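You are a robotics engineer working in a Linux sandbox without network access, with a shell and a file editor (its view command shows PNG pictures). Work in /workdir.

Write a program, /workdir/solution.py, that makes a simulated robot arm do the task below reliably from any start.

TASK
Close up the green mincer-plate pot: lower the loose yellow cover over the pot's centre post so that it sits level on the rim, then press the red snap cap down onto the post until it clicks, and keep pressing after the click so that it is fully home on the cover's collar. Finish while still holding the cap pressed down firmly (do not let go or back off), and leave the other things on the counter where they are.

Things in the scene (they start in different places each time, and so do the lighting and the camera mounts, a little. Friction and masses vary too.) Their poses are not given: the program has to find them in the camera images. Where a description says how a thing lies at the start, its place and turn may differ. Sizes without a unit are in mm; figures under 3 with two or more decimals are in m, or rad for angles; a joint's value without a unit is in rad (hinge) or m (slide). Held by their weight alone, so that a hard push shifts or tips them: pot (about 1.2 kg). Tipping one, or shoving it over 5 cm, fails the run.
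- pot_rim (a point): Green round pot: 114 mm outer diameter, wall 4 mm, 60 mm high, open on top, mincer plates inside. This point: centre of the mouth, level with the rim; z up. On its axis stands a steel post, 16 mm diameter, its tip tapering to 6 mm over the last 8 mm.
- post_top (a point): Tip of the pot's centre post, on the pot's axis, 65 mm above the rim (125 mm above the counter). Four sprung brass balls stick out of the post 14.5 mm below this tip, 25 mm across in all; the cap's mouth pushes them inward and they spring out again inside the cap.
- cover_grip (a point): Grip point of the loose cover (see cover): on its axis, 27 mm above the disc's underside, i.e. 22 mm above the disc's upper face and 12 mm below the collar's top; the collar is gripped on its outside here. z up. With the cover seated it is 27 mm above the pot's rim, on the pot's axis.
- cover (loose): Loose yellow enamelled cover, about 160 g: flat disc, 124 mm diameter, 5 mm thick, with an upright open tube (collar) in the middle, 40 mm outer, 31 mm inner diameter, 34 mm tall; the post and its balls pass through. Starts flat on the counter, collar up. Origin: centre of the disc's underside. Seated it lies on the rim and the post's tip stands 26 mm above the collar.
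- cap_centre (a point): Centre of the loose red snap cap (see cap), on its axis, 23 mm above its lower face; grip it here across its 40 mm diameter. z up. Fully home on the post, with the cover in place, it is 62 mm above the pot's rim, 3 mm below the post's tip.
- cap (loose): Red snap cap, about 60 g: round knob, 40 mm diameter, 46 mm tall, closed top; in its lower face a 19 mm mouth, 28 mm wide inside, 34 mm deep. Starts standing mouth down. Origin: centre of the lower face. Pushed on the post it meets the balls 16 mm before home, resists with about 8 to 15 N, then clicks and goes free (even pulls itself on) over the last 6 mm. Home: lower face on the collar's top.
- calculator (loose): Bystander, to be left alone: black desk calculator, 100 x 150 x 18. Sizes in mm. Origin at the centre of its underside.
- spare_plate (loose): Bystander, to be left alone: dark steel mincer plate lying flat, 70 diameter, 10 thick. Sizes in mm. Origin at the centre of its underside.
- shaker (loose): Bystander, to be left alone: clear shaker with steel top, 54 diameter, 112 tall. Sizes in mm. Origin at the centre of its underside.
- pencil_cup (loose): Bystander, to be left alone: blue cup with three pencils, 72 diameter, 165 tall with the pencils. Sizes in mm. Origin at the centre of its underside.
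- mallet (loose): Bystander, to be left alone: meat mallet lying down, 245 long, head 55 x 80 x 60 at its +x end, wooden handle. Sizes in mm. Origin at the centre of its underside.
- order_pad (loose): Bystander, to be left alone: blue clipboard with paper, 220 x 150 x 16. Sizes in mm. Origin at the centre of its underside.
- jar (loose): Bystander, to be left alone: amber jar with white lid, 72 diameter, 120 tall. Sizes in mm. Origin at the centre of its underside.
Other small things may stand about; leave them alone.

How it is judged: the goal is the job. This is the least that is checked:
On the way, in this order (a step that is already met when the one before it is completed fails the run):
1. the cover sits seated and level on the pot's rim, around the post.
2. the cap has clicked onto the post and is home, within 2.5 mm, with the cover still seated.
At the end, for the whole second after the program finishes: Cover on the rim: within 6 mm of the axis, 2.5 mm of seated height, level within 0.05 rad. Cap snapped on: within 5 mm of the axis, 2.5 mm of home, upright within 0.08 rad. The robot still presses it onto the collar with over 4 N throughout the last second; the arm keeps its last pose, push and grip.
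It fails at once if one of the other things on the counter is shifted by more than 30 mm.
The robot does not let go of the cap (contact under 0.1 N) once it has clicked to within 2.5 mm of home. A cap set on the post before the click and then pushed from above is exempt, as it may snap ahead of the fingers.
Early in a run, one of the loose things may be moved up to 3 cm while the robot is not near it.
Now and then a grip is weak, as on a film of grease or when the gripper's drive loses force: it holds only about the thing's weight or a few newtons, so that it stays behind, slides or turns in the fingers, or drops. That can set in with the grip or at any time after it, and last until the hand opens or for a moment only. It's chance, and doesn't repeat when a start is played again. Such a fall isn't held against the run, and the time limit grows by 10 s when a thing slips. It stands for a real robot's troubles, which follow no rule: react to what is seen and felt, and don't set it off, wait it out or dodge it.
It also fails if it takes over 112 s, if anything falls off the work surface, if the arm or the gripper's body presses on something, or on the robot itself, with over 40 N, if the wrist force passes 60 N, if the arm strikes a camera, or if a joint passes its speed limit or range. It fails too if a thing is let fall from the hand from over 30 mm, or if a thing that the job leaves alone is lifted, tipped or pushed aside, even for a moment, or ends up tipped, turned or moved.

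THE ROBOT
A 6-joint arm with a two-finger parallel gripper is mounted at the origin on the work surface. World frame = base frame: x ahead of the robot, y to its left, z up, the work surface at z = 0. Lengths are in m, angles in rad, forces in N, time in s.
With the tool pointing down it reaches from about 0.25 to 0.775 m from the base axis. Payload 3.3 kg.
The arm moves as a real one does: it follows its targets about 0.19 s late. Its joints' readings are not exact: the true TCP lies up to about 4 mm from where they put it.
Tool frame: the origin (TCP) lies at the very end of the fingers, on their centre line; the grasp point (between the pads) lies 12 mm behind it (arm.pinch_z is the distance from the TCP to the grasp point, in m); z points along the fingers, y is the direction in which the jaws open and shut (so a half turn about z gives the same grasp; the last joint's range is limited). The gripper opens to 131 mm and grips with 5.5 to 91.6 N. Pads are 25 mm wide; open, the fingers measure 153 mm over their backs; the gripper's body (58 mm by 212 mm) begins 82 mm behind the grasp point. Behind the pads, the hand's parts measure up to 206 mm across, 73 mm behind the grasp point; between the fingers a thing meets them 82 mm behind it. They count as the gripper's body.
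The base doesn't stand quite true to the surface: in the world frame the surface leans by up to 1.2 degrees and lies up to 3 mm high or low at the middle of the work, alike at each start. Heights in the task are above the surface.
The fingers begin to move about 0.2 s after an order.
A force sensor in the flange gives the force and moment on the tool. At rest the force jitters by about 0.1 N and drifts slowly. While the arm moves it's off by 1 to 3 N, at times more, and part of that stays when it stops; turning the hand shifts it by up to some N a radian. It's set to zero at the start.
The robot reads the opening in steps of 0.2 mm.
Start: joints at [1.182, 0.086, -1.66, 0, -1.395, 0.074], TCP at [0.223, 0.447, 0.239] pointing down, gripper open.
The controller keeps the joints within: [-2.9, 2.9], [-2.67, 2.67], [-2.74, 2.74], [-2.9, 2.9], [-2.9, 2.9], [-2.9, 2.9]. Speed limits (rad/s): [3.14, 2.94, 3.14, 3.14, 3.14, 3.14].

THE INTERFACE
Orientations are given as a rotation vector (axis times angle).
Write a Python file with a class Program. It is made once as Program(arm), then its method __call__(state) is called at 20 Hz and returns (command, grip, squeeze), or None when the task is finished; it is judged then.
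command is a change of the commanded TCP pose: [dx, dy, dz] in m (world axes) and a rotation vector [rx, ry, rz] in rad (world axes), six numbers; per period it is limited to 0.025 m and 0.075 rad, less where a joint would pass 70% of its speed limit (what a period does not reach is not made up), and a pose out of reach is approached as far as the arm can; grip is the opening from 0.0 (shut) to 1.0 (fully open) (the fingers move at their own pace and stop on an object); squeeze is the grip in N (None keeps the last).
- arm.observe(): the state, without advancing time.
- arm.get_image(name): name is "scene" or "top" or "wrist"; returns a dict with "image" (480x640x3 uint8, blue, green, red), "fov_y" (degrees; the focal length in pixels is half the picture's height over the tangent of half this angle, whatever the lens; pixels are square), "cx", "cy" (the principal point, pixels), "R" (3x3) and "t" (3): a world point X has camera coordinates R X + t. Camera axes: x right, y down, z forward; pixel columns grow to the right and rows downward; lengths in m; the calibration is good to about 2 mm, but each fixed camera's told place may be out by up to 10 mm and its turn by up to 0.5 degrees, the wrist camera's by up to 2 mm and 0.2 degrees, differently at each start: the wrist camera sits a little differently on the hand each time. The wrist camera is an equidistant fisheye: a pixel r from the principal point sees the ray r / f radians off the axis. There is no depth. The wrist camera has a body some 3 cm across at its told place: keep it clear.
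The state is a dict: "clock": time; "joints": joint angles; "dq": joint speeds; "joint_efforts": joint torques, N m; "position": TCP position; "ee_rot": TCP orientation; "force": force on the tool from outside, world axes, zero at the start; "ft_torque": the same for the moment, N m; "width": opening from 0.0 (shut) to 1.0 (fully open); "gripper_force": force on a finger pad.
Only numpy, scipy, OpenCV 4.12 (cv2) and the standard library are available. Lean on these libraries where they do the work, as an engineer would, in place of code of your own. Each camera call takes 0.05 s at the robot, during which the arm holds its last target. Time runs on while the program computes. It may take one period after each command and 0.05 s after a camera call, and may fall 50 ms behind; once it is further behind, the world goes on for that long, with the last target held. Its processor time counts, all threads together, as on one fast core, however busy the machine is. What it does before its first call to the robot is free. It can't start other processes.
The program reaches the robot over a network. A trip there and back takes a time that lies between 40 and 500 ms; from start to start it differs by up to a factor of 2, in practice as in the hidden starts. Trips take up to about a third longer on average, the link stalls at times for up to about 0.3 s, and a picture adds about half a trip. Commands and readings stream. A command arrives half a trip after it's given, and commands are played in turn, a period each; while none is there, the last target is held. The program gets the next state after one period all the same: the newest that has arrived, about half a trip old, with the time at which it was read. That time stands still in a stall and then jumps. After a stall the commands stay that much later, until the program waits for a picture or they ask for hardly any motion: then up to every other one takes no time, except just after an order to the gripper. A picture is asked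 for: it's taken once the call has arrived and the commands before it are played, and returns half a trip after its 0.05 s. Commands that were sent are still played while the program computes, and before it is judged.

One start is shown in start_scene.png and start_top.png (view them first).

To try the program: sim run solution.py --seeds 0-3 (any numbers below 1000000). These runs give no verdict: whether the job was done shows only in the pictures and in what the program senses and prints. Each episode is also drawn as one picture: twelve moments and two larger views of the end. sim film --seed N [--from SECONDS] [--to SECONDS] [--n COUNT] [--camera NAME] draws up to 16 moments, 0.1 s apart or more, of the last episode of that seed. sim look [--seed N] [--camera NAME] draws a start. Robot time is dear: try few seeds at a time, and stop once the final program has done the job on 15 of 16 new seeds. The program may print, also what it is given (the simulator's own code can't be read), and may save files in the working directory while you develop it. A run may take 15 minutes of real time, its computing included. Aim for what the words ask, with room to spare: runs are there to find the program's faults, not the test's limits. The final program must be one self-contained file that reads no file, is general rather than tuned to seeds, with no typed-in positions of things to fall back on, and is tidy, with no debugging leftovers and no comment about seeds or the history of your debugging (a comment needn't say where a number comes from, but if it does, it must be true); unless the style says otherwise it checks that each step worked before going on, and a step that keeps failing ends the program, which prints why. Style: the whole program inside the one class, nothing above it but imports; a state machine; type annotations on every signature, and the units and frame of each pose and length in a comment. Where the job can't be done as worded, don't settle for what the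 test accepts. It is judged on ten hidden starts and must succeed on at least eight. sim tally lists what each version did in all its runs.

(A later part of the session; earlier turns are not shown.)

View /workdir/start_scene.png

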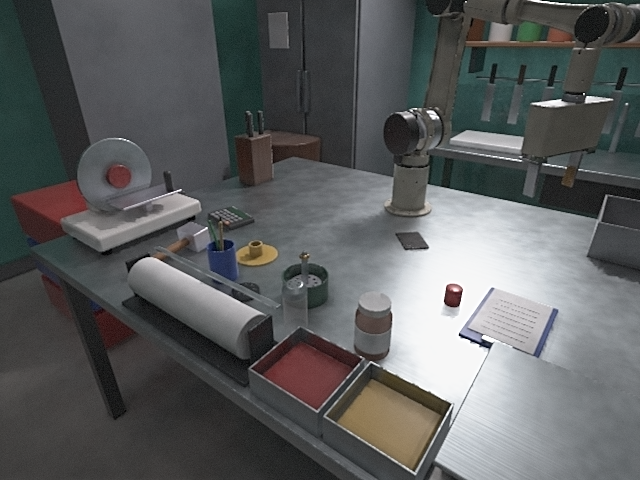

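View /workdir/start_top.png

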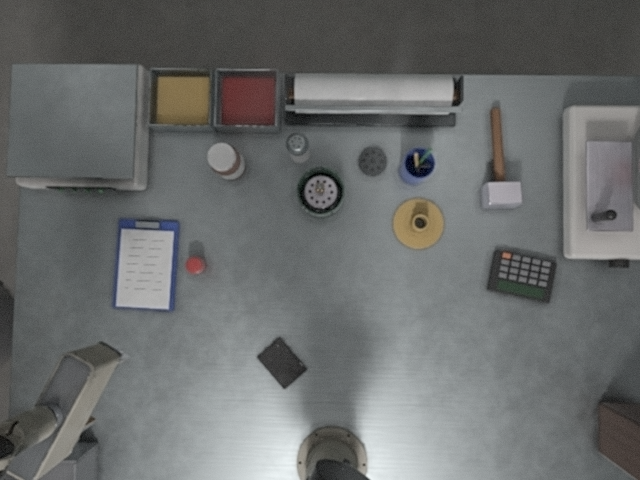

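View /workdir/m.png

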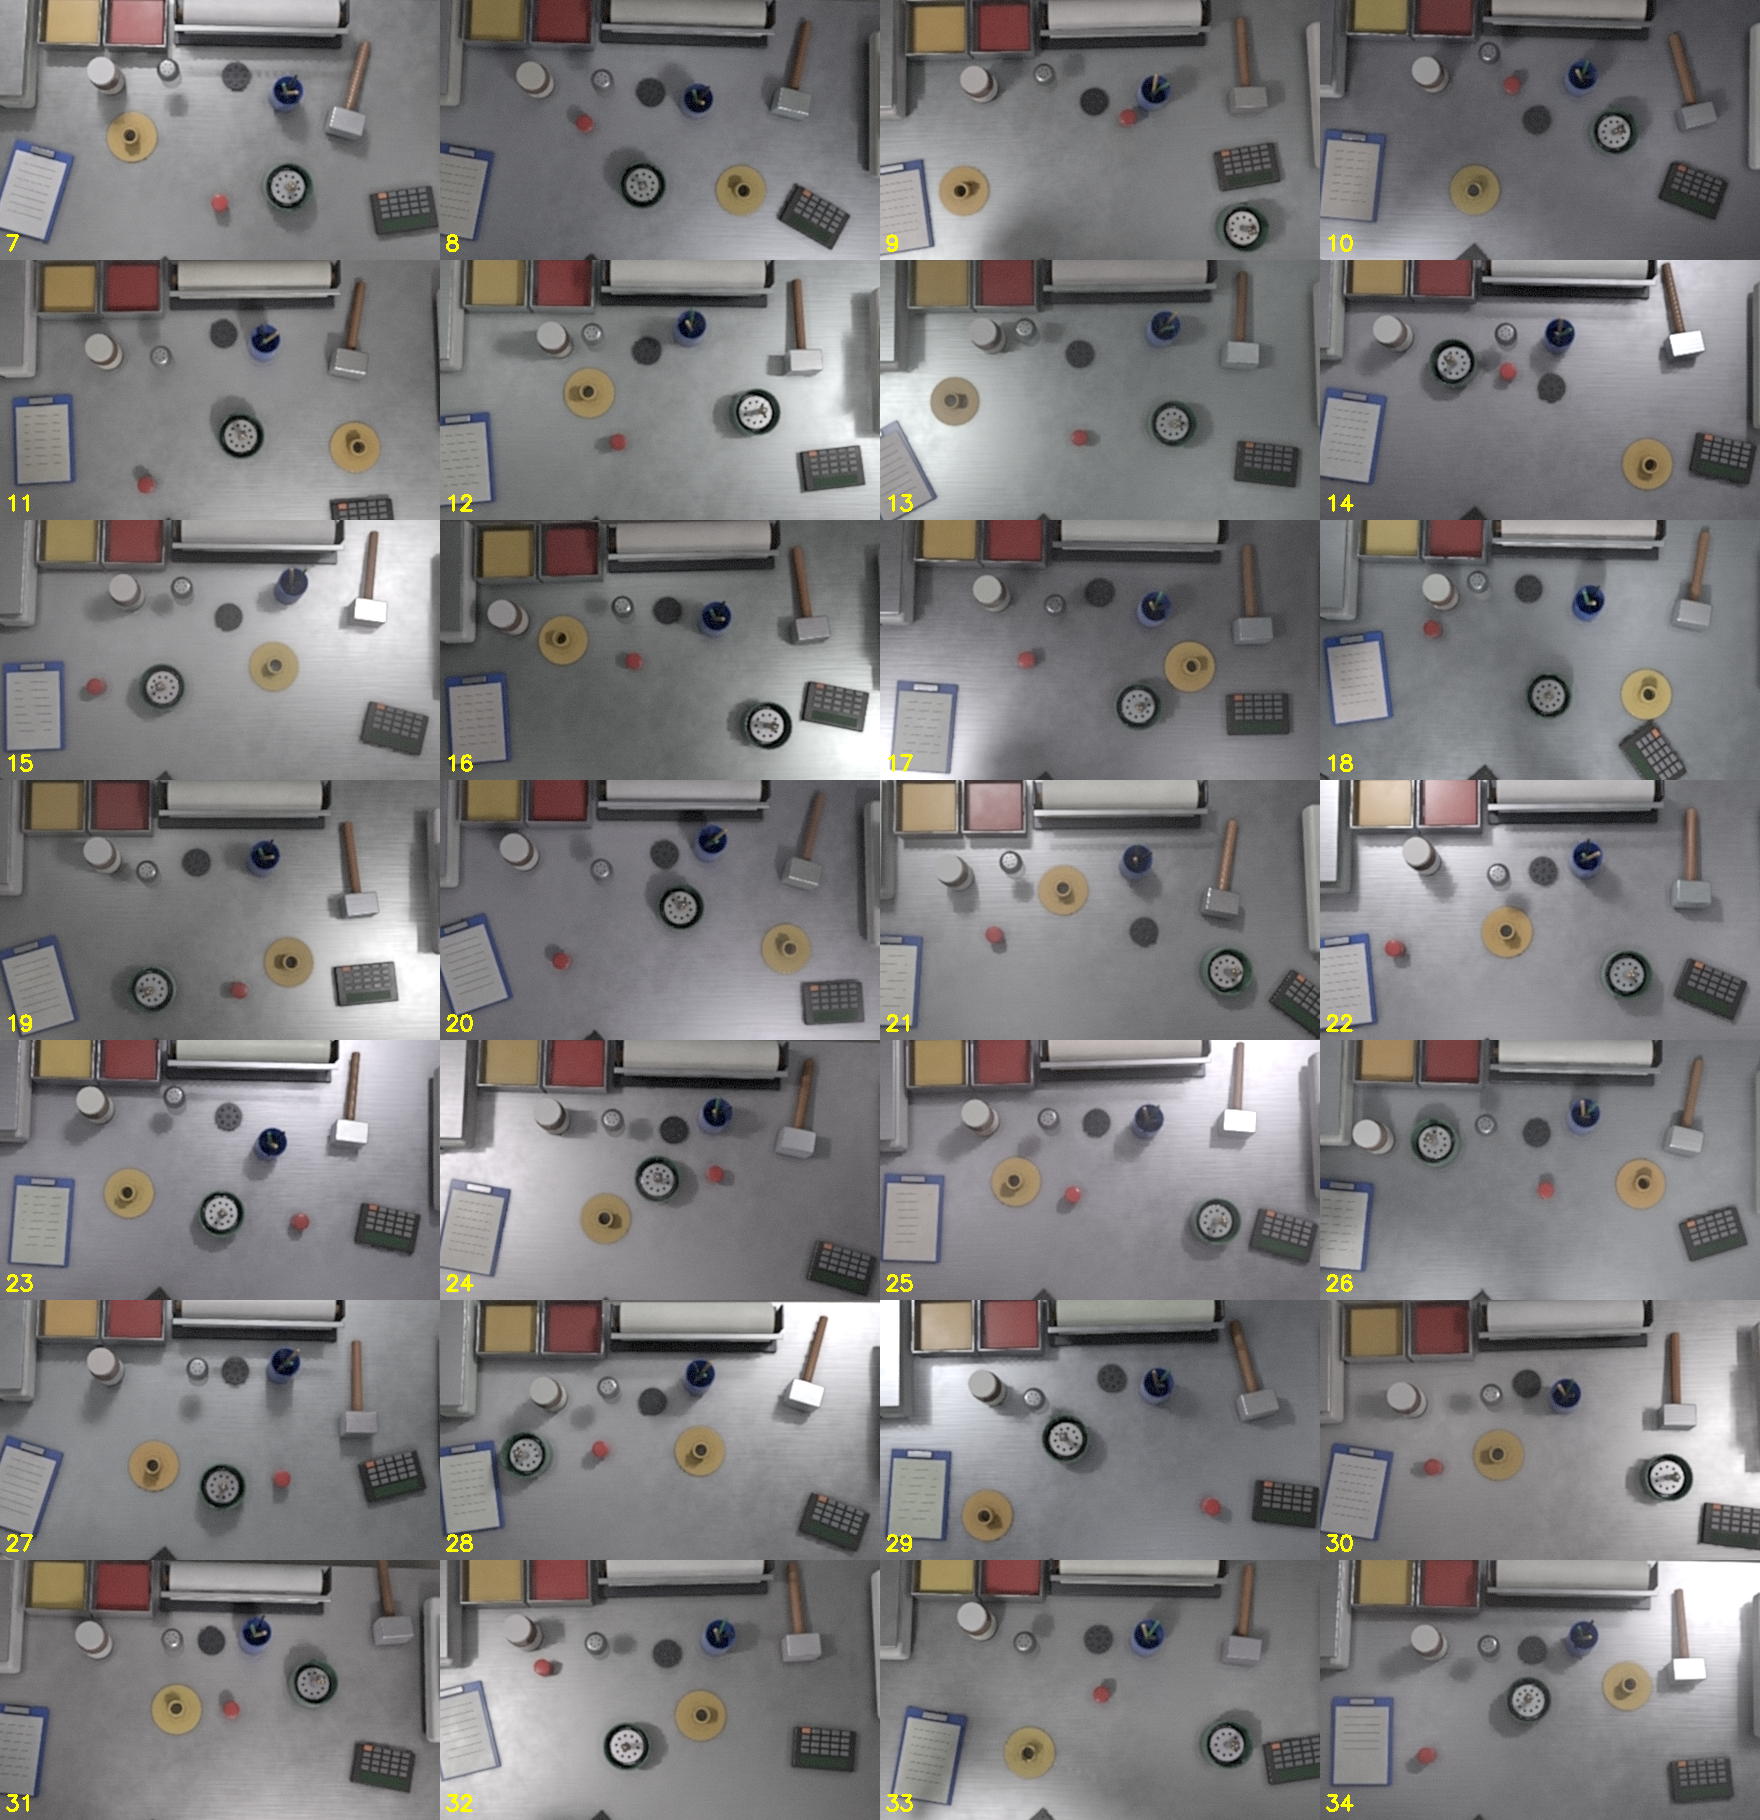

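```bash
cd /workdir; cat > dev/det0.py <<'E'
import cv2,numpy as np,pickle,glob
from scipy import ndimage
d=pickle.load(open(glob.glob('data/start*')[0],'rb'))['top']
def proj(v,P):
    c=P@v['R'].T+v['t'];f=240/np.tan(np.radians(v['fov_y'])/2)
    return c[...,:2]/c[...,2:]*f+[v['cx'],v['cy']]
res=.002
X,Y=np.meshgrid(np.arange(.2,.86,res),np.arange(-.56,.56,res),indexing='ij')
def ortho(v,z):
    return cv2.remap(v['image'],proj(v,np.dstack([X,Y,X*0+z])).astype(np.float32),None,cv2.INTER_LINEAR).astype(np.float32)
def ring(im,r):
    g=cv2.GaussianBlur(np.log(im+20),(0,0),.8)
    gx=cv2.Sobel(g,-1,1,0)/8;gy=cv2.Sobel(g,-1,0,1)/8
    e=(gx*gx+gy*gy).mean(2)+.02**2
    a=(gx*gx-gy*gy).mean(2)/e;b=(2*gx*gy).mean(2)/e
    n=int(r+3);y,x=np.mgrid[-n:n+1,-n:n+1];w=np.exp(-.5*((np.hypot(x,y)-r)/.8)**2);w/=w.sum();t=2*np.arctan2(y,x)
    return cv2.filter2D(a,-1,w*np.cos(t))+cv2.filter2D(b,-1,w*np.sin(t))
np.set_printoptions(precision=2,suppress=True,linewidth=200)
import sys
for name,z,r,r0,r1 in [('cover',.005,.062,.03,.055),('pot',.06,.056,.048,.057),('cap',.04,.02,0,.015),('jar',.12,.034,0,.028),('shaker',.11,.022,0,.016),('cup',.09,.036,.02,.033)]:
  print(name)
  for s in range(0,36,3):
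    v=dict(d,image=cv2.imread(f'tops/{s}.png'));im=ortho(v,z);sc=ring(im,r/res)
    pk=np.argwhere((sc==ndimage.maximum_filter(sc,21))&(sc>.3));pk=sorted(pk,key=lambda p:-sc[tuple(p)])[:3]
    o=''
    for p in pk:
        p=tuple(p);D=np.hypot(X-X[p],Y-Y[p]);px=im[(D>=r0)&(D<r1)]
        o+=f' | {sc[p]:.2f} ({X[p]:.2f},{Y[p]:.2f}) {px.mean(0).astype(int)} sd{px.mean(1).std():.0f}'
    print(s,o)
E
python3 dev/det0.py; python3 -c "
import cv2,numpy as np
I=[cv2.resize(cv2.imread(f'tops/{i}.png')[125:245,190:440],None,fx=3.5,fy=3.5,interpolation=2) for i in (6,9,13,14,15,21,29,32)]
cv2.imwrite('m.png',np.vstack([np.hstack(I[k:k+2]) for k in range(0,8,2)]))"
```

View /workdir/m.png

```text
cover
0  | 0.73 (0.61,-0.24) [ 89 129 150] sd14 | 0.67 (0.68,0.00) [65 64 62] sd42 | 0.43 (0.49,-0.48) [67 71 69] sd21
3  | 0.80 (0.56,-0.38) [ 93 134 160] sd13 | 0.66 (0.44,0.28) [87 89 84] sd45 | 0.38 (0.42,-0.46) [68 69 69] sd23
6  | 0.70 (0.53,-0.29) [93 93 90] sd39 | 0.64 (0.64,-0.10) [ 86 119 138] sd8 | 0.42 (0.46,-0.42) [77 78 78] sd16
9  | 0.84 (0.46,0.31) [104 142 166] sd10 | 0.70 (0.38,-0.37) [78 81 78] sd48 | 0.50 (0.86,0.39) [ 83 125 150] sd9
12  | 0.79 (0.56,-0.26) [ 98 101  96] sd67 | 0.72 (0.60,0.15) [ 87 129 149] sd12 | 0.43 (0.86,0.40) [ 90 117 128] sd11
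15  | 0.79 (0.57,-0.16) [111 148 164] sd6 | 0.65 (0.51,0.12) [88 89 87] sd39 | 0.43 (0.86,0.36) [ 83 102 110] sd19
18  | 0.80 (0.51,-0.29) [107 158 176] sd13 | 0.63 (0.50,-0.05) [69 70 65] sd41 | 0.39 (0.37,-0.29) [84 85 84] sd23
21  | 0.69 (0.66,0.07) [109 143 165] sd10 | 0.62 (0.47,-0.33) [79 83 78] sd39 | 0.42 (0.86,0.38) [125 151 168] sd18
24  | 0.78 (0.49,0.11) [ 89 125 145] sd10 | 0.65 (0.59,-0.02) [79 78 76] sd43 | 0.39 (0.76,-0.14) [89 78 76] sd31
27  | 0.70 (0.52,0.14) [ 89 128 154] sd13 | 0.63 (0.46,-0.03) [65 66 62] sd40 | 0.38 (0.49,-0.43) [60 62 61] sd21
30  | 0.78 (0.50,-0.33) [106 107 104] sd69 | 0.64 (0.55,0.08) [ 86 120 140] sd10 | 0.41 (0.86,0.23) [ 58  58 107] sd4
33  | 0.68 (0.48,-0.33) [85 85 82] sd45 | 0.67 (0.45,0.15) [ 94 136 151] sd6 | 0.36 (0.81,0.28) [105 105 108] sd47
pot
0  | 0.90 (0.68,0.00) [49 52 45] sd19 | 0.59 (0.60,-0.23) [ 97 135 154] sd7 | 0.41 (0.49,-0.44) [76 77 74] sd22
3  | 0.75 (0.45,0.28) [79 83 74] sd24 | 0.73 (0.56,-0.36) [102 139 163] sd8 | 0.39 (0.77,-0.06) [111 108 110] sd25
6  | 0.82 (0.53,-0.29) [82 83 78] sd23 | 0.59 (0.63,-0.10) [ 93 122 140] sd4 | 0.45 (0.45,-0.44) [77 75 75] sd14
9  | 0.83 (0.38,-0.37) [64 68 60] sd25 | 0.72 (0.46,0.30) [113 146 166] sd7 | 0.46 (0.72,0.26) [107 106 107] sd26
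12  | 0.84 (0.56,-0.26) [89 93 85] sd49 | 0.67 (0.60,0.15) [ 97 135 152] sd5 | 0.47 (0.86,0.38) [ 86 117 131] sd12
15  | 0.84 (0.52,0.11) [83 86 80] sd24 | 0.64 (0.57,-0.15) [120 150 164] sd6 | 0.43 (0.85,0.35) [ 81  99 107] sd21
18  | 0.80 (0.50,-0.04) [72 75 66] sd24 | 0.76 (0.50,-0.28) [118 163 179] sd4 | 0.44 (0.34,-0.30) [88 87 85] sd20
21  | 0.73 (0.46,-0.33) [68 73 64] sd24 | 0.58 (0.65,0.07) [116 146 167] sd5 | 0.38 (0.71,-0.12) [109 101 100] sd24
24  | 0.86 (0.59,-0.01) [74 76 71] sd28 | 0.65 (0.49,0.11) [ 97 129 147] sd4 | 0.43 (0.75,-0.14) [94 86 86] sd21
27  | 0.79 (0.47,-0.03) [73 77 68] sd31 | 0.69 (0.52,0.13) [ 98 132 155] sd6 | 0.39 (0.28,0.09) [85 84 83] sd31
30  | 0.89 (0.50,-0.33) [86 88 83] sd53 | 0.54 (0.55,0.08) [ 93 124 143] sd2 | 0.36 (0.83,0.38) [ 76 106 123] sd9
33  | 0.88 (0.48,-0.33) [62 65 57] sd23 | 0.59 (0.46,0.14) [101 139 154] sd3 | 0.44 (0.78,0.27) [103 103 105] sd38
cap
0  | 0.73 (0.80,0.06) [102 102  97] sd9 | 0.69 (0.49,0.30) [ 74  74 144] sd6 | 0.65 (0.60,-0.24) [46 64 73] sd23
3  | 0.84 (0.74,0.06) [158 154 157] sd17 | 0.73 (0.51,-0.08) [ 84  84 155] sd8 | 0.69 (0.56,-0.37) [51 73 90] sd32
6  | 0.74 (0.66,0.14) [ 64  63 118] sd3 | 0.66 (0.59,0.18) [112 107 110] sd12 | 0.55 (0.63,0.04) [56 44 41] sd9
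9  | 0.79 (0.74,0.12) [115 114 114] sd24 | 0.70 (0.64,-0.09) [ 64  64 122] sd6 | 0.55 (0.45,0.31) [48 68 83] sd40
12  | 0.81 (0.48,0.08) [ 64  64 125] sd4 | 0.76 (0.74,0.14) [131 131 128] sd15 | 0.64 (0.60,0.15) [46 66 76] sd22
15  | 0.83 (0.76,0.07) [147 146 147] sd12 | 0.74 (0.51,0.28) [ 74  74 128] sd5 | 0.49 (0.52,0.13) [115 116 120] sd21
18  | 0.81 (0.77,0.13) [129 126 122] sd13 | 0.73 (0.66,0.24) [ 63  63 122] sd3 | 0.64 (0.51,-0.28) [54 79 88] sd34
21  | 0.87 (0.72,0.20) [194 191 192] sd13 | 0.75 (0.55,0.23) [ 94  93 149] sd4 | 0.53 (0.65,0.16) [122 119 120] sd2
24  | 0.83 (0.73,0.10) [141 137 140] sd14 | 0.74 (0.60,-0.16) [ 62  61 124] sd4 | 0.54 (0.49,0.11) [54 69 78] sd29
27  | 0.87 (0.76,0.04) [158 155 153] sd10 | 0.75 (0.49,-0.17) [ 68  68 138] sd4 | 0.56 (0.52,0.14) [49 66 78] sd28
30  | 0.83 (0.69,0.10) [134 133 135] sd17 | 0.80 (0.51,0.24) [ 71  71 129] sd4 | 0.58 (0.54,0.08) [59 73 83] sd21
33  | 0.85 (0.72,0.16) [121 120 120] sd13 | 0.73 (0.60,-0.02) [ 75  75 139] sd6 | 0.58 (0.46,0.14) [59 80 90] sd28
jar
0  | 0.92 (0.74,-0.12) [71 71 68] sd7 | 0.89 (0.73,-0.22) [55 46 40] sd31 | 0.87 (0.74,0.23) [142 143 143] sd3
3  | 0.94 (0.74,-0.04) [66 63 63] sd4 | 0.90 (0.45,0.26) [128 128 129] sd26 | 0.84 (0.70,-0.15) [59 46 41] sd26
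6  | 0.94 (0.60,0.04) [59 50 48] sd15 | 0.93 (0.72,0.03) [54 51 53] sd3 | 0.89 (0.53,-0.27) [131 129 131] sd25
9  | 0.95 (0.67,-0.01) [48 46 46] sd4 | 0.90 (0.39,-0.34) [130 132 135] sd29 | 0.77 (0.71,0.27) [159 161 165] sd3
12  | 0.92 (0.69,0.01) [54 52 51] sd6 | 0.89 (0.55,-0.24) [157 157 158] sd40 | 0.88 (0.75,-0.09) [50 36 31] sd24
15  | 0.91 (0.68,-0.04) [83 82 82] sd3 | 0.91 (0.51,0.11) [128 128 132] sd21 | 0.75 (0.74,0.20) [158 158 162] sd5
18  | 0.94 (0.74,0.01) [61 58 57] sd4 | 0.94 (0.50,-0.04) [114 113 113] sd18 | 0.87 (0.72,-0.13) [63 45 35] sd31
21  | 0.91 (0.55,-0.12) [68 65 65] sd4 | 0.89 (0.72,-0.11) [62 50 47] sd13 | 0.86 (0.47,-0.31) [116 117 120] sd22
24  | 0.95 (0.69,-0.05) [47 44 45] sd4 | 0.88 (0.73,-0.15) [43 29 24] sd21 | 0.84 (0.58,-0.02) [118 116 118] sd23
27  | 0.93 (0.47,-0.03) [110 108 111] sd19 | 0.88 (0.73,-0.05) [71 68 68] sd6 | 0.83 (0.76,-0.17) [48 32 27] sd20
30  | 0.93 (0.69,-0.08) [53 42 39] sd20 | 0.93 (0.71,0.01) [55 54 55] sd5 | 0.85 (0.50,-0.31) [162 161 163] sd42
33  | 0.94 (0.72,-0.02) [64 62 61] sd5 | 0.92 (0.77,0.27) [173 172 173] sd2 | 0.83 (0.48,-0.31) [124 121 125] sd25
shaker
0  | 0.69 (0.78,0.05) [105 105 100] sd17 | 0.67 (0.49,0.28) [ 74  74 141] sd6 | 0.57 (0.73,-0.24) [46 37 32] sd16
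3  | 0.81 (0.73,0.06) [150 146 149] sd23 | 0.60 (0.56,-0.35) [ 61  87 106] sd39 | 0.60 (0.51,-0.07) [ 84  83 152] sd9
6  | 0.68 (0.65,0.13) [ 66  65 116] sd4 | 0.67 (0.59,0.17) [109 104 107] sd10 | 0.50 (0.50,-0.37) [79 82 94] sd21
9  | 0.75 (0.73,0.11) [109 108 108] sd17 | 0.64 (0.63,-0.08) [ 67  67 122] sd8 | 0.56 (0.46,0.28) [53 76 91] sd39
12  | 0.77 (0.73,0.14) [127 127 124] sd16 | 0.67 (0.48,0.07) [ 65  65 124] sd5 | 0.56 (0.66,-0.30) [95 95 93] sd10
15  | 0.81 (0.75,0.07) [141 140 140] sd15 | 0.75 (0.51,0.26) [ 77  76 128] sd5 | 0.54 (0.56,-0.14) [ 90 107 116] sd19
18  | 0.74 (0.76,0.13) [127 124 121] sd18 | 0.70 (0.64,0.22) [ 67  66 120] sd5 | 0.54 (0.50,-0.26) [ 66  96 107] sd42
21  | 0.81 (0.71,0.19) [196 192 193] sd14 | 0.67 (0.64,0.15) [122 120 121] sd3 | 0.65 (0.54,0.22) [ 91  90 142] sd7
24  | 0.84 (0.72,0.09) [133 130 132] sd20 | 0.68 (0.59,-0.15) [ 65  65 125] sd6 | 0.53 (0.72,-0.15) [35 24 21] sd20
27  | 0.79 (0.75,0.04) [155 152 150] sd18 | 0.68 (0.49,-0.16) [ 70  69 135] sd6 | 0.52 (0.65,0.05) [107 105 104] sd4
30  | 0.84 (0.69,0.09) [128 127 128] sd17 | 0.76 (0.51,0.22) [ 74  74 130] sd5 | 0.56 (0.63,-0.28) [100  98 100] sd13
33  | 0.82 (0.71,0.16) [120 119 119] sd14 | 0.66 (0.59,-0.03) [ 74  73 135] sd6 | 0.48 (0.46,0.13) [61 86 96] sd25
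cup
0  | 0.93 (0.67,0.00) [112 108 111] sd20 | 0.90 (0.74,-0.12) [72 72 69] sd8 | 0.88 (0.74,-0.23) [59 38 31] sd26
3  | 0.96 (0.45,0.27) [138 137 138] sd25 | 0.91 (0.75,-0.04) [68 66 66] sd9 | 0.78 (0.71,-0.15) [66 45 39] sd25
6  | 0.95 (0.53,-0.27) [139 137 137] sd24 | 0.92 (0.60,0.04) [62 47 44] sd12 | 0.90 (0.72,0.03) [56 53 55] sd7
9  | 0.95 (0.38,-0.35) [134 135 139] sd29 | 0.92 (0.67,-0.01) [52 50 50] sd10 | 0.72 (0.70,-0.15) [57 40 35] sd29
12  | 0.95 (0.55,-0.24) [175 175 175] sd35 | 0.90 (0.69,0.01) [56 54 53] sd10 | 0.82 (0.76,-0.09) [57 36 28] sd20
15  | 0.96 (0.51,0.11) [136 135 138] sd21 | 0.87 (0.68,-0.04) [89 87 87] sd12 | 0.68 (0.75,0.20) [149 149 153] sd18
18  | 0.97 (0.50,-0.04) [120 118 116] sd19 | 0.90 (0.75,0.01) [65 62 61] sd10 | 0.81 (0.72,-0.14) [71 42 32] sd26
21  | 0.93 (0.47,-0.32) [121 121 124] sd23 | 0.88 (0.55,-0.12) [70 67 67] sd7 | 0.82 (0.72,-0.11) [68 51 47] sd10
24  | 0.92 (0.70,-0.05) [51 48 48] sd10 | 0.91 (0.58,-0.02) [128 124 126] sd21 | 0.83 (0.74,-0.15) [51 31 25] sd19
27  | 0.97 (0.47,-0.03) [115 111 113] sd19 | 0.83 (0.74,-0.06) [77 74 74] sd13 | 0.73 (0.77,-0.17) [57 34 30] sd23
30  | 0.94 (0.50,-0.32) [179 177 179] sd37 | 0.90 (0.69,-0.08) [59 41 37] sd20 | 0.90 (0.71,0.01) [57 56 56] sd9
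33  | 0.93 (0.48,-0.32) [131 128 131] sd26 | 0.92 (0.72,-0.02) [66 64 63] sd6 | 0.87 (0.77,0.28) [170 170 171] sd9
```

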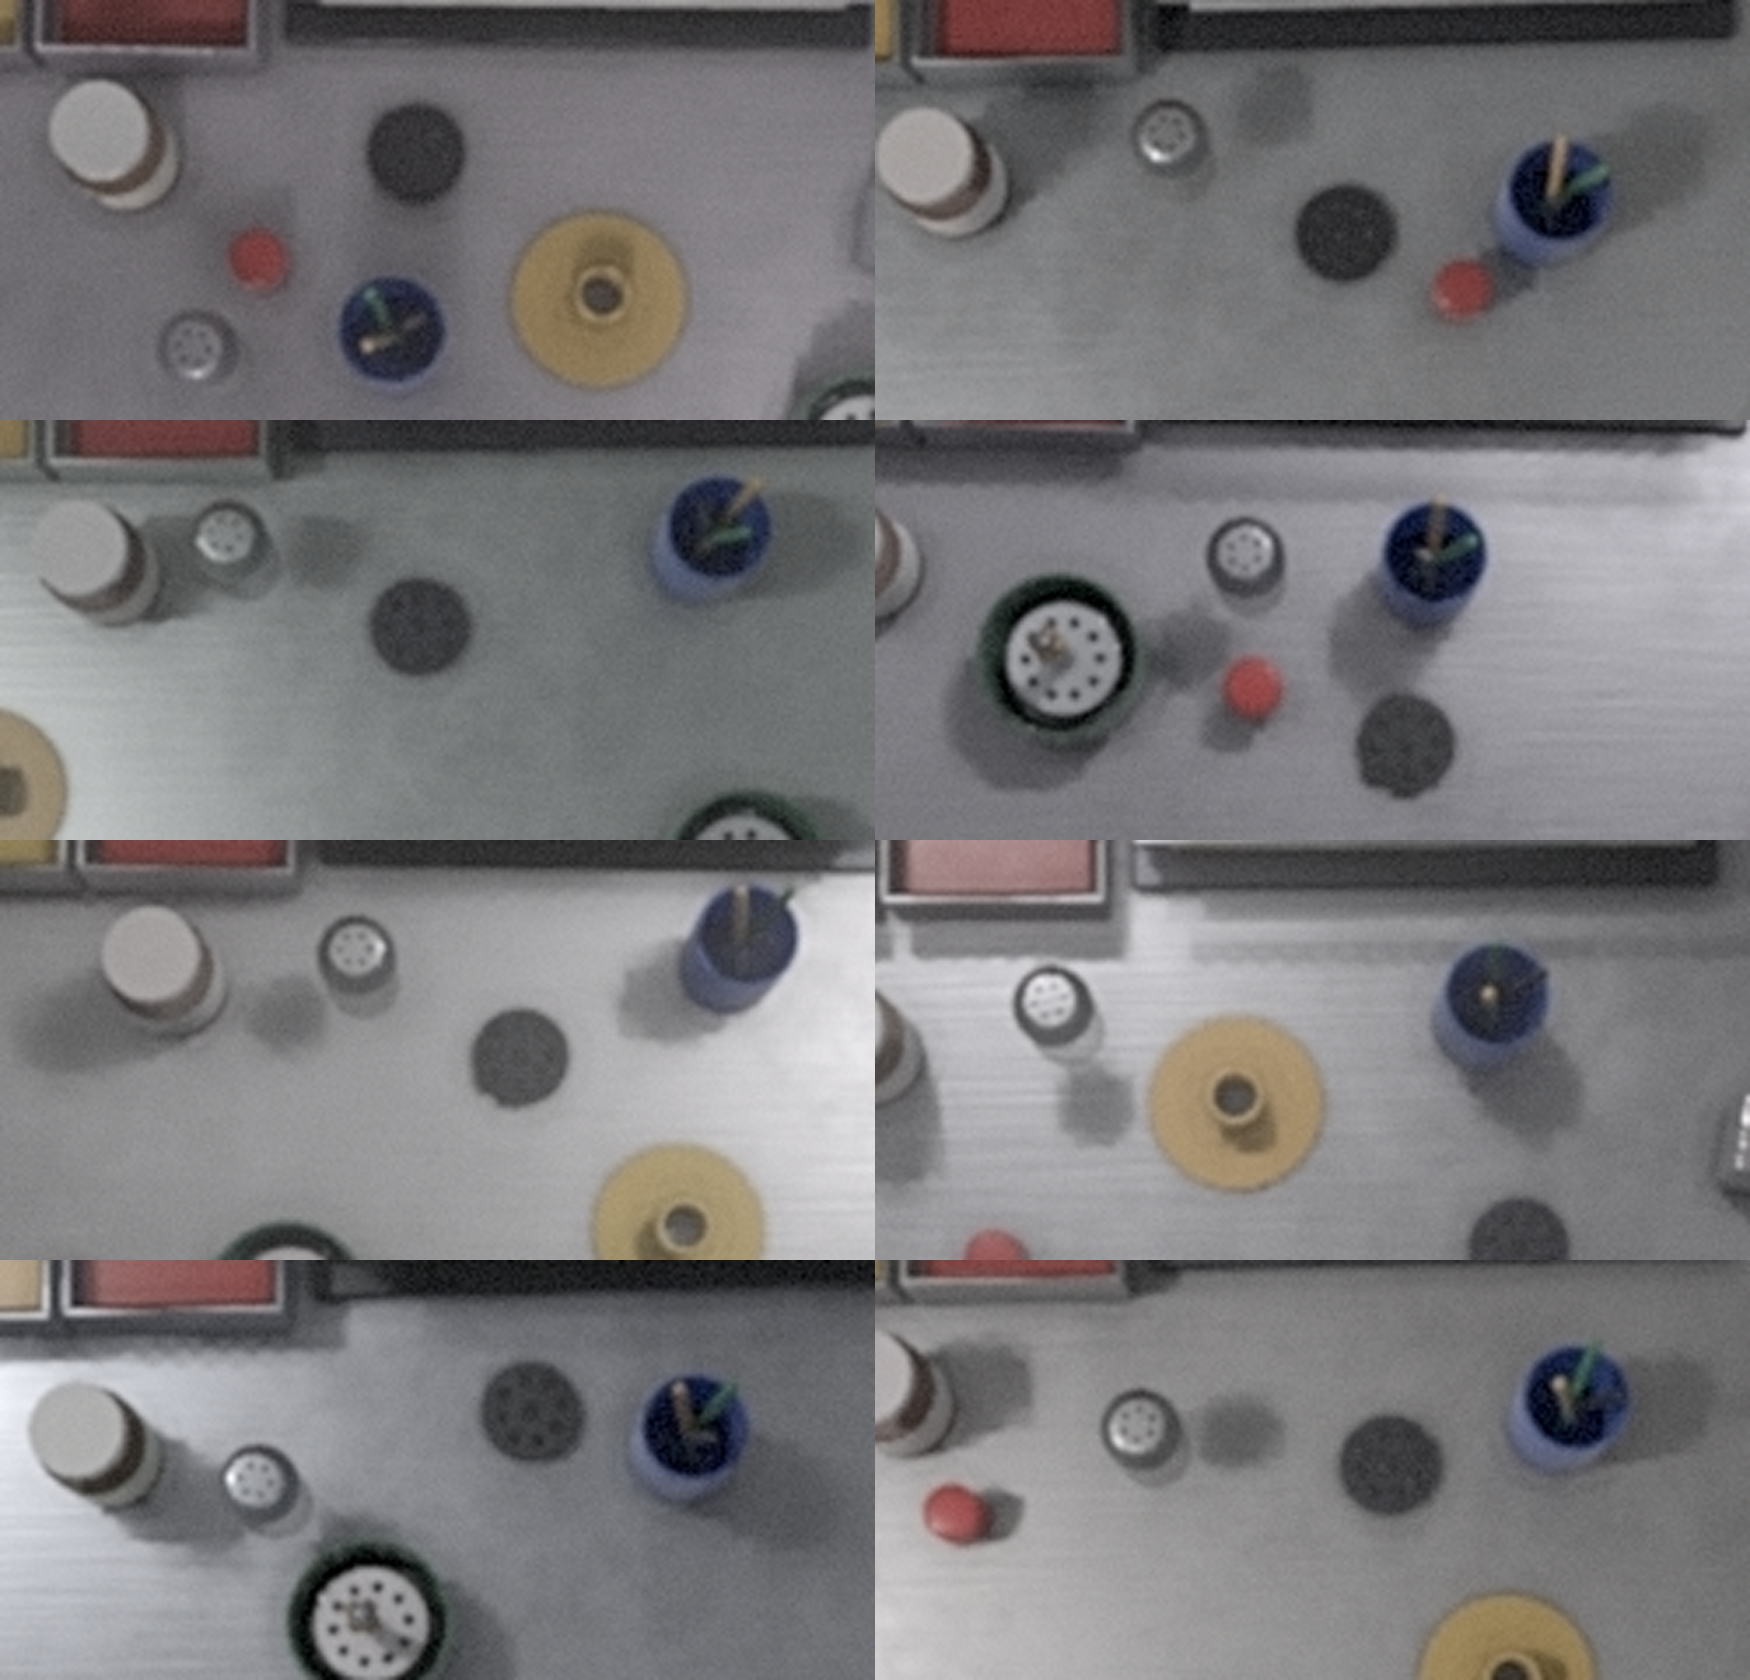

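```bash
cd /workdir; cat > dev/probe1.py <<'E'
import numpy as np, pickle, time, cv2
from scipy.spatial.transform import Rotation as Ro
res=.002
X,Y=np.meshgrid(np.arange(.2,.82,res),np.arange(-.56,.56,res),indexing='ij')
def proj(v,P):
    c=P@v['R'].T+v['t'];f=240/np.tan(np.radians(v['fov_y'])/2)
    return c[...,:2]/c[...,2:]*f+[v['cx'],v['cy']]
def ortho(v,z):
    return cv2.remap(v['image'],proj(v,np.dstack([X,Y,X*0+z])).astype(np.float32),None,cv2.INTER_LINEAR).astype(np.float32)
def ring(im,r):
    g=cv2.GaussianBlur(np.log(im+20),(0,0),.8)
    gx=cv2.Sobel(g,-1,1,0)/8;gy=cv2.Sobel(g,-1,0,1)/8
    e=(gx*gx+gy*gy).mean(2)+.02**2
    a=(gx*gx-gy*gy).mean(2)/e;b=(2*gx*gy).mean(2)/e
    n=int(r+3);y,x=np.mgrid[-n:n+1,-n:n+1];w=np.exp(-.5*((np.hypot(x,y)-r)/.8)**2);w/=w.sum();t=2*np.arctan2(y,x)
    return cv2.filter2D(a,-1,w*np.cos(t))+cv2.filter2D(b,-1,w*np.sin(t))
def down(y): return Ro.from_euler('xz',[np.pi,y])
class Program:
    def __init__(s, arm):
        s.arm=arm; s.g=s.run(); s.grip=.5; s.views=[]; s.log=[]
    def __call__(s, st):
        s.st=st
        c=next(s.g,None)
        if c is None:
            pickle.dump((s.views,s.log),open('data/p1_%d.pkl'%(time.time_ns()),'wb')); return None
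        s.log.append((st,s.p.copy(),s.r.as_rotvec()))
        return c,s.grip,30
    def move(s,p,r,v=.25):
        d=np.array(p)-s.p;w=(r*s.r.inv()).as_rotvec()
        n=int(20*max(.5,1.57*np.linalg.norm(d)/v,1.57*np.linalg.norm(w)/1.))
        for k in np.diff(.5-.5*np.cos(np.linspace(0,np.pi,n+1))):
            s.p=s.p+k*d; s.r=Ro.from_rotvec(k*w)*s.r; yield np.r_[k*d,k*w]
    def wait(s,t):
        for _ in range(int(t*20)): yield np.zeros(6)
    def snap(s,n,tag):
        v=s.arm.get_image(n); s.views.append((tag,n,v,s.arm.observe())); 
        print(tag,s.st['clock'],(s.arm.observe()['position']-s.p).round(4),(Ro.from_rotvec(s.st['ee_rot'])*s.r.inv()).as_rotvec().round(4),s.st['force'].round(1)); return v
    def run(s):
        s.p=s.st['position'].copy();s.r=Ro.from_rotvec(s.st['ee_rot'])
        v=s.snap('top','top');s.snap('wrist','w0');P={}
        for n,z,r in(('cover',.005,.062),('pot',.06,.056),('cap',.04,.02)):
            im=ortho(v,z);sc=ring(im,r/res);m=cv2.blur(im,(int(r/res*1.3),)*2)
            sc*={'cover':m[...,1]-m[...,0]>15,'pot':m[...,2]-m[...,0]<12,'cap':m[...,2]-m[...,1]>35}[n]
            i=np.unravel_index(sc.argmax(),sc.shape);P[n]=np.array([X[i],Y[i],0])
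        print(P)
        for n in sorted(P,key=lambda n:-P[n][1]):
            a=np.arctan2(P[n][1],P[n][0]);u=np.array([np.cos(a),np.sin(a),0])
            for b,z in {'cover':[(.07,.2),(.05,.12),(0,.07)],'cap':[(.07,.2),(.05,.12),(0,.07)],'pot':[(.13,.2),(.07,.15),(.13,.15),(0.0,.15)]}[n]:
                yield from s.move(P[n]-b*u+[0,0,z],down(a));yield from s.wait(.6);s.snap('wrist',n)
            yield from s.move([*s.p[:2],.2],s.r)
        s.grip=0
        yield from s.move([.40,-.15,.2],down(0));yield from s.move([.40,-.15,.015],down(0));yield from s.wait(1)
        s.snap('wrist','shut');f0=s.st['force'][2]
        while s.st['force'][2]-f0<4 and s.p[2]>-.015:
            s.p=s.p+[0,0,-.0001];yield np.r_[0,0,-.0001,0,0,0]
        yield from s.wait(3)
E
sim run dev/probe1.py --seeds 3; cat > dev/show.py <<'E'
import pickle,glob,sys,cv2,numpy as np
V,L=pickle.load(open(sorted(glob.glob('data/p1*'))[-1],'rb'))
I=[v[2]['image'][:340] for v in V[1:]]
while len(I)%3:I.append(I[0]*0)
cv2.imwrite('m.png',np.vstack([np.hstack(I[k:k+3]) for k in range(0,len(I),3)]))
from scipy.spatial.transform import Rotation as Ro
np.set_printoptions(precision=2,suppress=True,linewidth=200)
for t,n,w,s in V[1:]:
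    Rt=Ro.from_rotvec(s['ee_rot']).as_matrix();print(t,1e3*Rt.T@(-w['R'].T@w['t']-s['position']),np.degrees(Ro.from_matrix(Rt.T@w['R'].T).as_rotvec()))
for s,p,r in L[-130::3]:print(s['clock'],p[2].round(5)*1e3,s['position']*1e3,s['force'])
E
python3 dev/show.py
```

View /workdir/m.png

```text
seed 3: ran (37.64 s, 0.12 s of it while the program computed)
  peaks (forces smoothed over 0.04 s; joint_speed as a share of its limit): {'wrist_N': 15.98, 'joint_speed': 0.21}
  printed:
    top 0.0 [-0. -0.  0.] [0. 0. 0.] [0. 0. 0.]
    w0 0.0 [-0. -0.  0.] [0. 0. 0.] [0. 0. 0.]
    {'cover': array([ 0.544, -0.354,  0.   ]), 'pot': array([0.422, 0.31 , 0.   ]), 'cap': array([ 0.486, -0.052,  0.   ])}
    pot 2.7417 [-0.      0.0004  0.0004] [ 0.0006 -0.0006  0.001 ] [-0.3 -0.7 -1.1]
    pot 4.1833 [-0.      0.0002  0.0006] [ 0.0008 -0.0008 -0.0001] [ 0.5 -0.8 -1.1]
    pot 5.6583 [0.0004 0.0003 0.0004] [ 0.0018 -0.0025 -0.0014] [ 0.8 -0.9 -0.9]
    pot 7.4667 [0.     0.0001 0.0005] [ 0.0005 -0.0011  0.0013] [-0.3 -1.  -1.1]
    cap 11.0833 [0.0001 0.0002 0.0004] [-0.0003 -0.0013  0.0012] [ 0.6 -1.6 -1.3]
    cap 12.5917 [0.0002 0.0001 0.0007] [-0.0004 -0.0023  0.0001] [ 0.1 -1.2 -1.4]
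    cap 14.075 [0.     0.0003 0.0006] [ 0.     -0.0007 -0.0001] [-1.  -1.4 -0.7]
    cover 17.4917 [0.0002 0.0005 0.0006] [-0.0003 -0.0008  0.0035] [-0.2 -2.4 -1.7]
    cover 18.9833 [0.0002 0.0002 0.0007] [-0.0009 -0.0018 -0.0004] [-0.3 -2.5 -0.4]
    cover 20.4167 [0.0001 0.0003 0.0006] [-0.     -0.0002 -0.0001] [-0.6 -2.4 -1.5]
    shut 25.3 [0.0001 0.0001 0.0005] [-0.0004 -0.0012  0.0004] [ 0.2 -1.2 -0.6]
seed 3 drawn, picture: /workdir/pics/film_2_3.png
1 run
w0 [  68.74  -12.36 -183.32] [-10.52 -10.35  89.59]
pot [  68.78  -12.53 -183.27] [-10.53 -10.36  89.57]
pot [  68.54  -12.35 -183.71] [-10.49 -10.33  89.59]
pot [  68.99  -12.28 -183.15] [-10.53 -10.36  89.6 ]
pot [  68.55  -12.46 -183.54] [-10.51 -10.34  89.59]
cap [  68.76  -12.49 -183.32] [-10.49 -10.33  89.58]
cap [  68.78  -12.37 -183.81] [-10.49 -10.33  89.59]
cap [  68.62  -12.36 -183.63] [-10.5  -10.34  89.59]
cover [  68.56  -12.63 -183.46] [-10.51 -10.34  89.56]
cover [  68.76  -12.36 -183.94] [-10.48 -10.32  89.6 ]
cover [  68.65  -12.36 -183.84] [-10.49 -10.33  89.59]
shut [  68.75  -12.37 -183.35] [-10.52 -10.35  89.59]
29.625 7.0 [ 400.14 -149.75    8.29] [ 0.88 -1.69 -0.66]
29.7417 6.7 [ 400.13 -149.74    8.06] [ 0.93 -1.6  -0.3 ]
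29.9083 6.4 [ 400.16 -149.75    7.76] [ 1.13 -1.73  0.24]
30.0667 6.1000000000000005 [ 400.14 -149.75    7.43] [ 0.68 -1.72  0.34]
30.225 5.8 [ 400.15 -149.74    7.12] [ 0.78 -1.97  0.17]
30.35 5.5 [ 400.13 -149.74    6.86] [ 0.78 -2.08 -0.03]
30.4667 5.2 [ 400.14 -149.75    6.64] [ 0.87 -2.4  -0.3 ]
30.6667 4.8999999999999995 [ 400.13 -149.74    6.23] [ 0.64 -2.   -0.32]
30.8 4.6 [ 400.14 -149.74    5.97] [ 0.51 -1.59 -0.23]
30.9667 4.3 [ 400.14 -149.74    5.63] [ 0.5  -1.7   0.19]
31.1 4.0 [ 400.14 -149.74    5.37] [ 0.53 -1.85 -0.26]
31.275 3.7 [ 400.14 -149.74    5.03] [ 0.54 -1.91 -0.2 ]
31.3917 3.4 [ 400.14 -149.74    4.8 ] [ 0.36 -1.77 -0.36]
31.5667 3.1 [ 400.14 -149.74    4.45] [ 0.56 -1.82 -0.25]
31.725 2.8 [ 400.15 -149.75    4.14] [ 0.81 -1.95 -0.16]
31.875 2.5 [ 400.14 -149.75    3.84] [ 0.52 -2.02 -0.31]
32.0 2.2 [ 400.13 -149.74    3.59] [ 0.76 -1.86 -0.47]
32.1667 1.9 [ 400.14 -149.74    3.25] [ 0.57 -1.86 -0.48]
32.2917 1.6 [ 400.13 -149.74    3.  ] [ 0.2  -1.61 -0.69]
32.4583 1.3 [ 400.13 -149.74    2.66] [-0.09 -1.99 -0.68]
32.625 1.0 [ 400.14 -149.75    2.34] [-0.11 -2.39 -0.57]
32.775 0.7 [ 400.15 -149.74    2.04] [ 0.08 -2.03 -0.2 ]
32.9167 0.4 [ 400.13 -149.75    1.77] [ 0.22 -2.12 -0.09]
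33.075 0.1 [ 400.16 -149.75    1.44] [ 0.1  -1.35  2.32]
33.225 0.1 [ 400.16 -149.75    1.38] [-0.6  -0.63  7.69]
33.35 0.1 [ 400.16 -149.76    1.35] [-1.3  -0.55 11.91]
33.5167 0.1 [ 400.15 -149.75    1.33] [-1.94 -0.1  14.99]
33.6667 0.1 [ 400.17 -149.75    1.33] [-2.15 -0.03 15.33]
33.7833 0.1 [ 400.16 -149.76    1.32] [-2.24  0.08 15.47]
33.9583 0.1 [ 400.16 -149.76    1.33] [-2.2   0.07 15.64]
34.1083 0.1 [ 400.16 -149.75    1.33] [-2.3   0.01 15.62]
34.25 0.1 [ 400.17 -149.76    1.33] [-2.18  0.08 15.48]
34.3667 0.1 [ 400.17 -149.76    1.33] [-2.09  0.05 15.51]
34.5667 0.1 [ 400.16 -149.75    1.32] [-2.17  0.11 15.44]
34.725 0.1 [ 400.16 -149.76    1.32] [-2.35  0.1  15.37]
34.8583 0.1 [ 400.16 -149.75    1.32] [-2.04  0.23 15.46]
35.0167 0.1 [ 400.16 -149.76    1.32] [-2.18  0.09 15.56]
35.1667 0.1 [ 400.17 -149.75    1.32] [-2.14  0.09 15.35]
35.325 0.1 [ 400.17 -149.76    1.33] [-2.17 -0.01 15.54]
35.4417 0.1 [ 400.18 -149.76    1.33] [-2.3   0.16 15.46]
35.625 0.1 [ 400.17 -149.76    1.33] [-2.12 -0.02 15.61]
35.775 0.1 [ 400.16 -149.76    1.33] [-2.09  0.08 15.44]
35.925 0.1 [ 400.16 -149.76    1.33] [-2.07  0.07 15.64]
36.075 0.1 [ 400.16 -149.75    1.32] [-2.03  0.12 15.55]
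```

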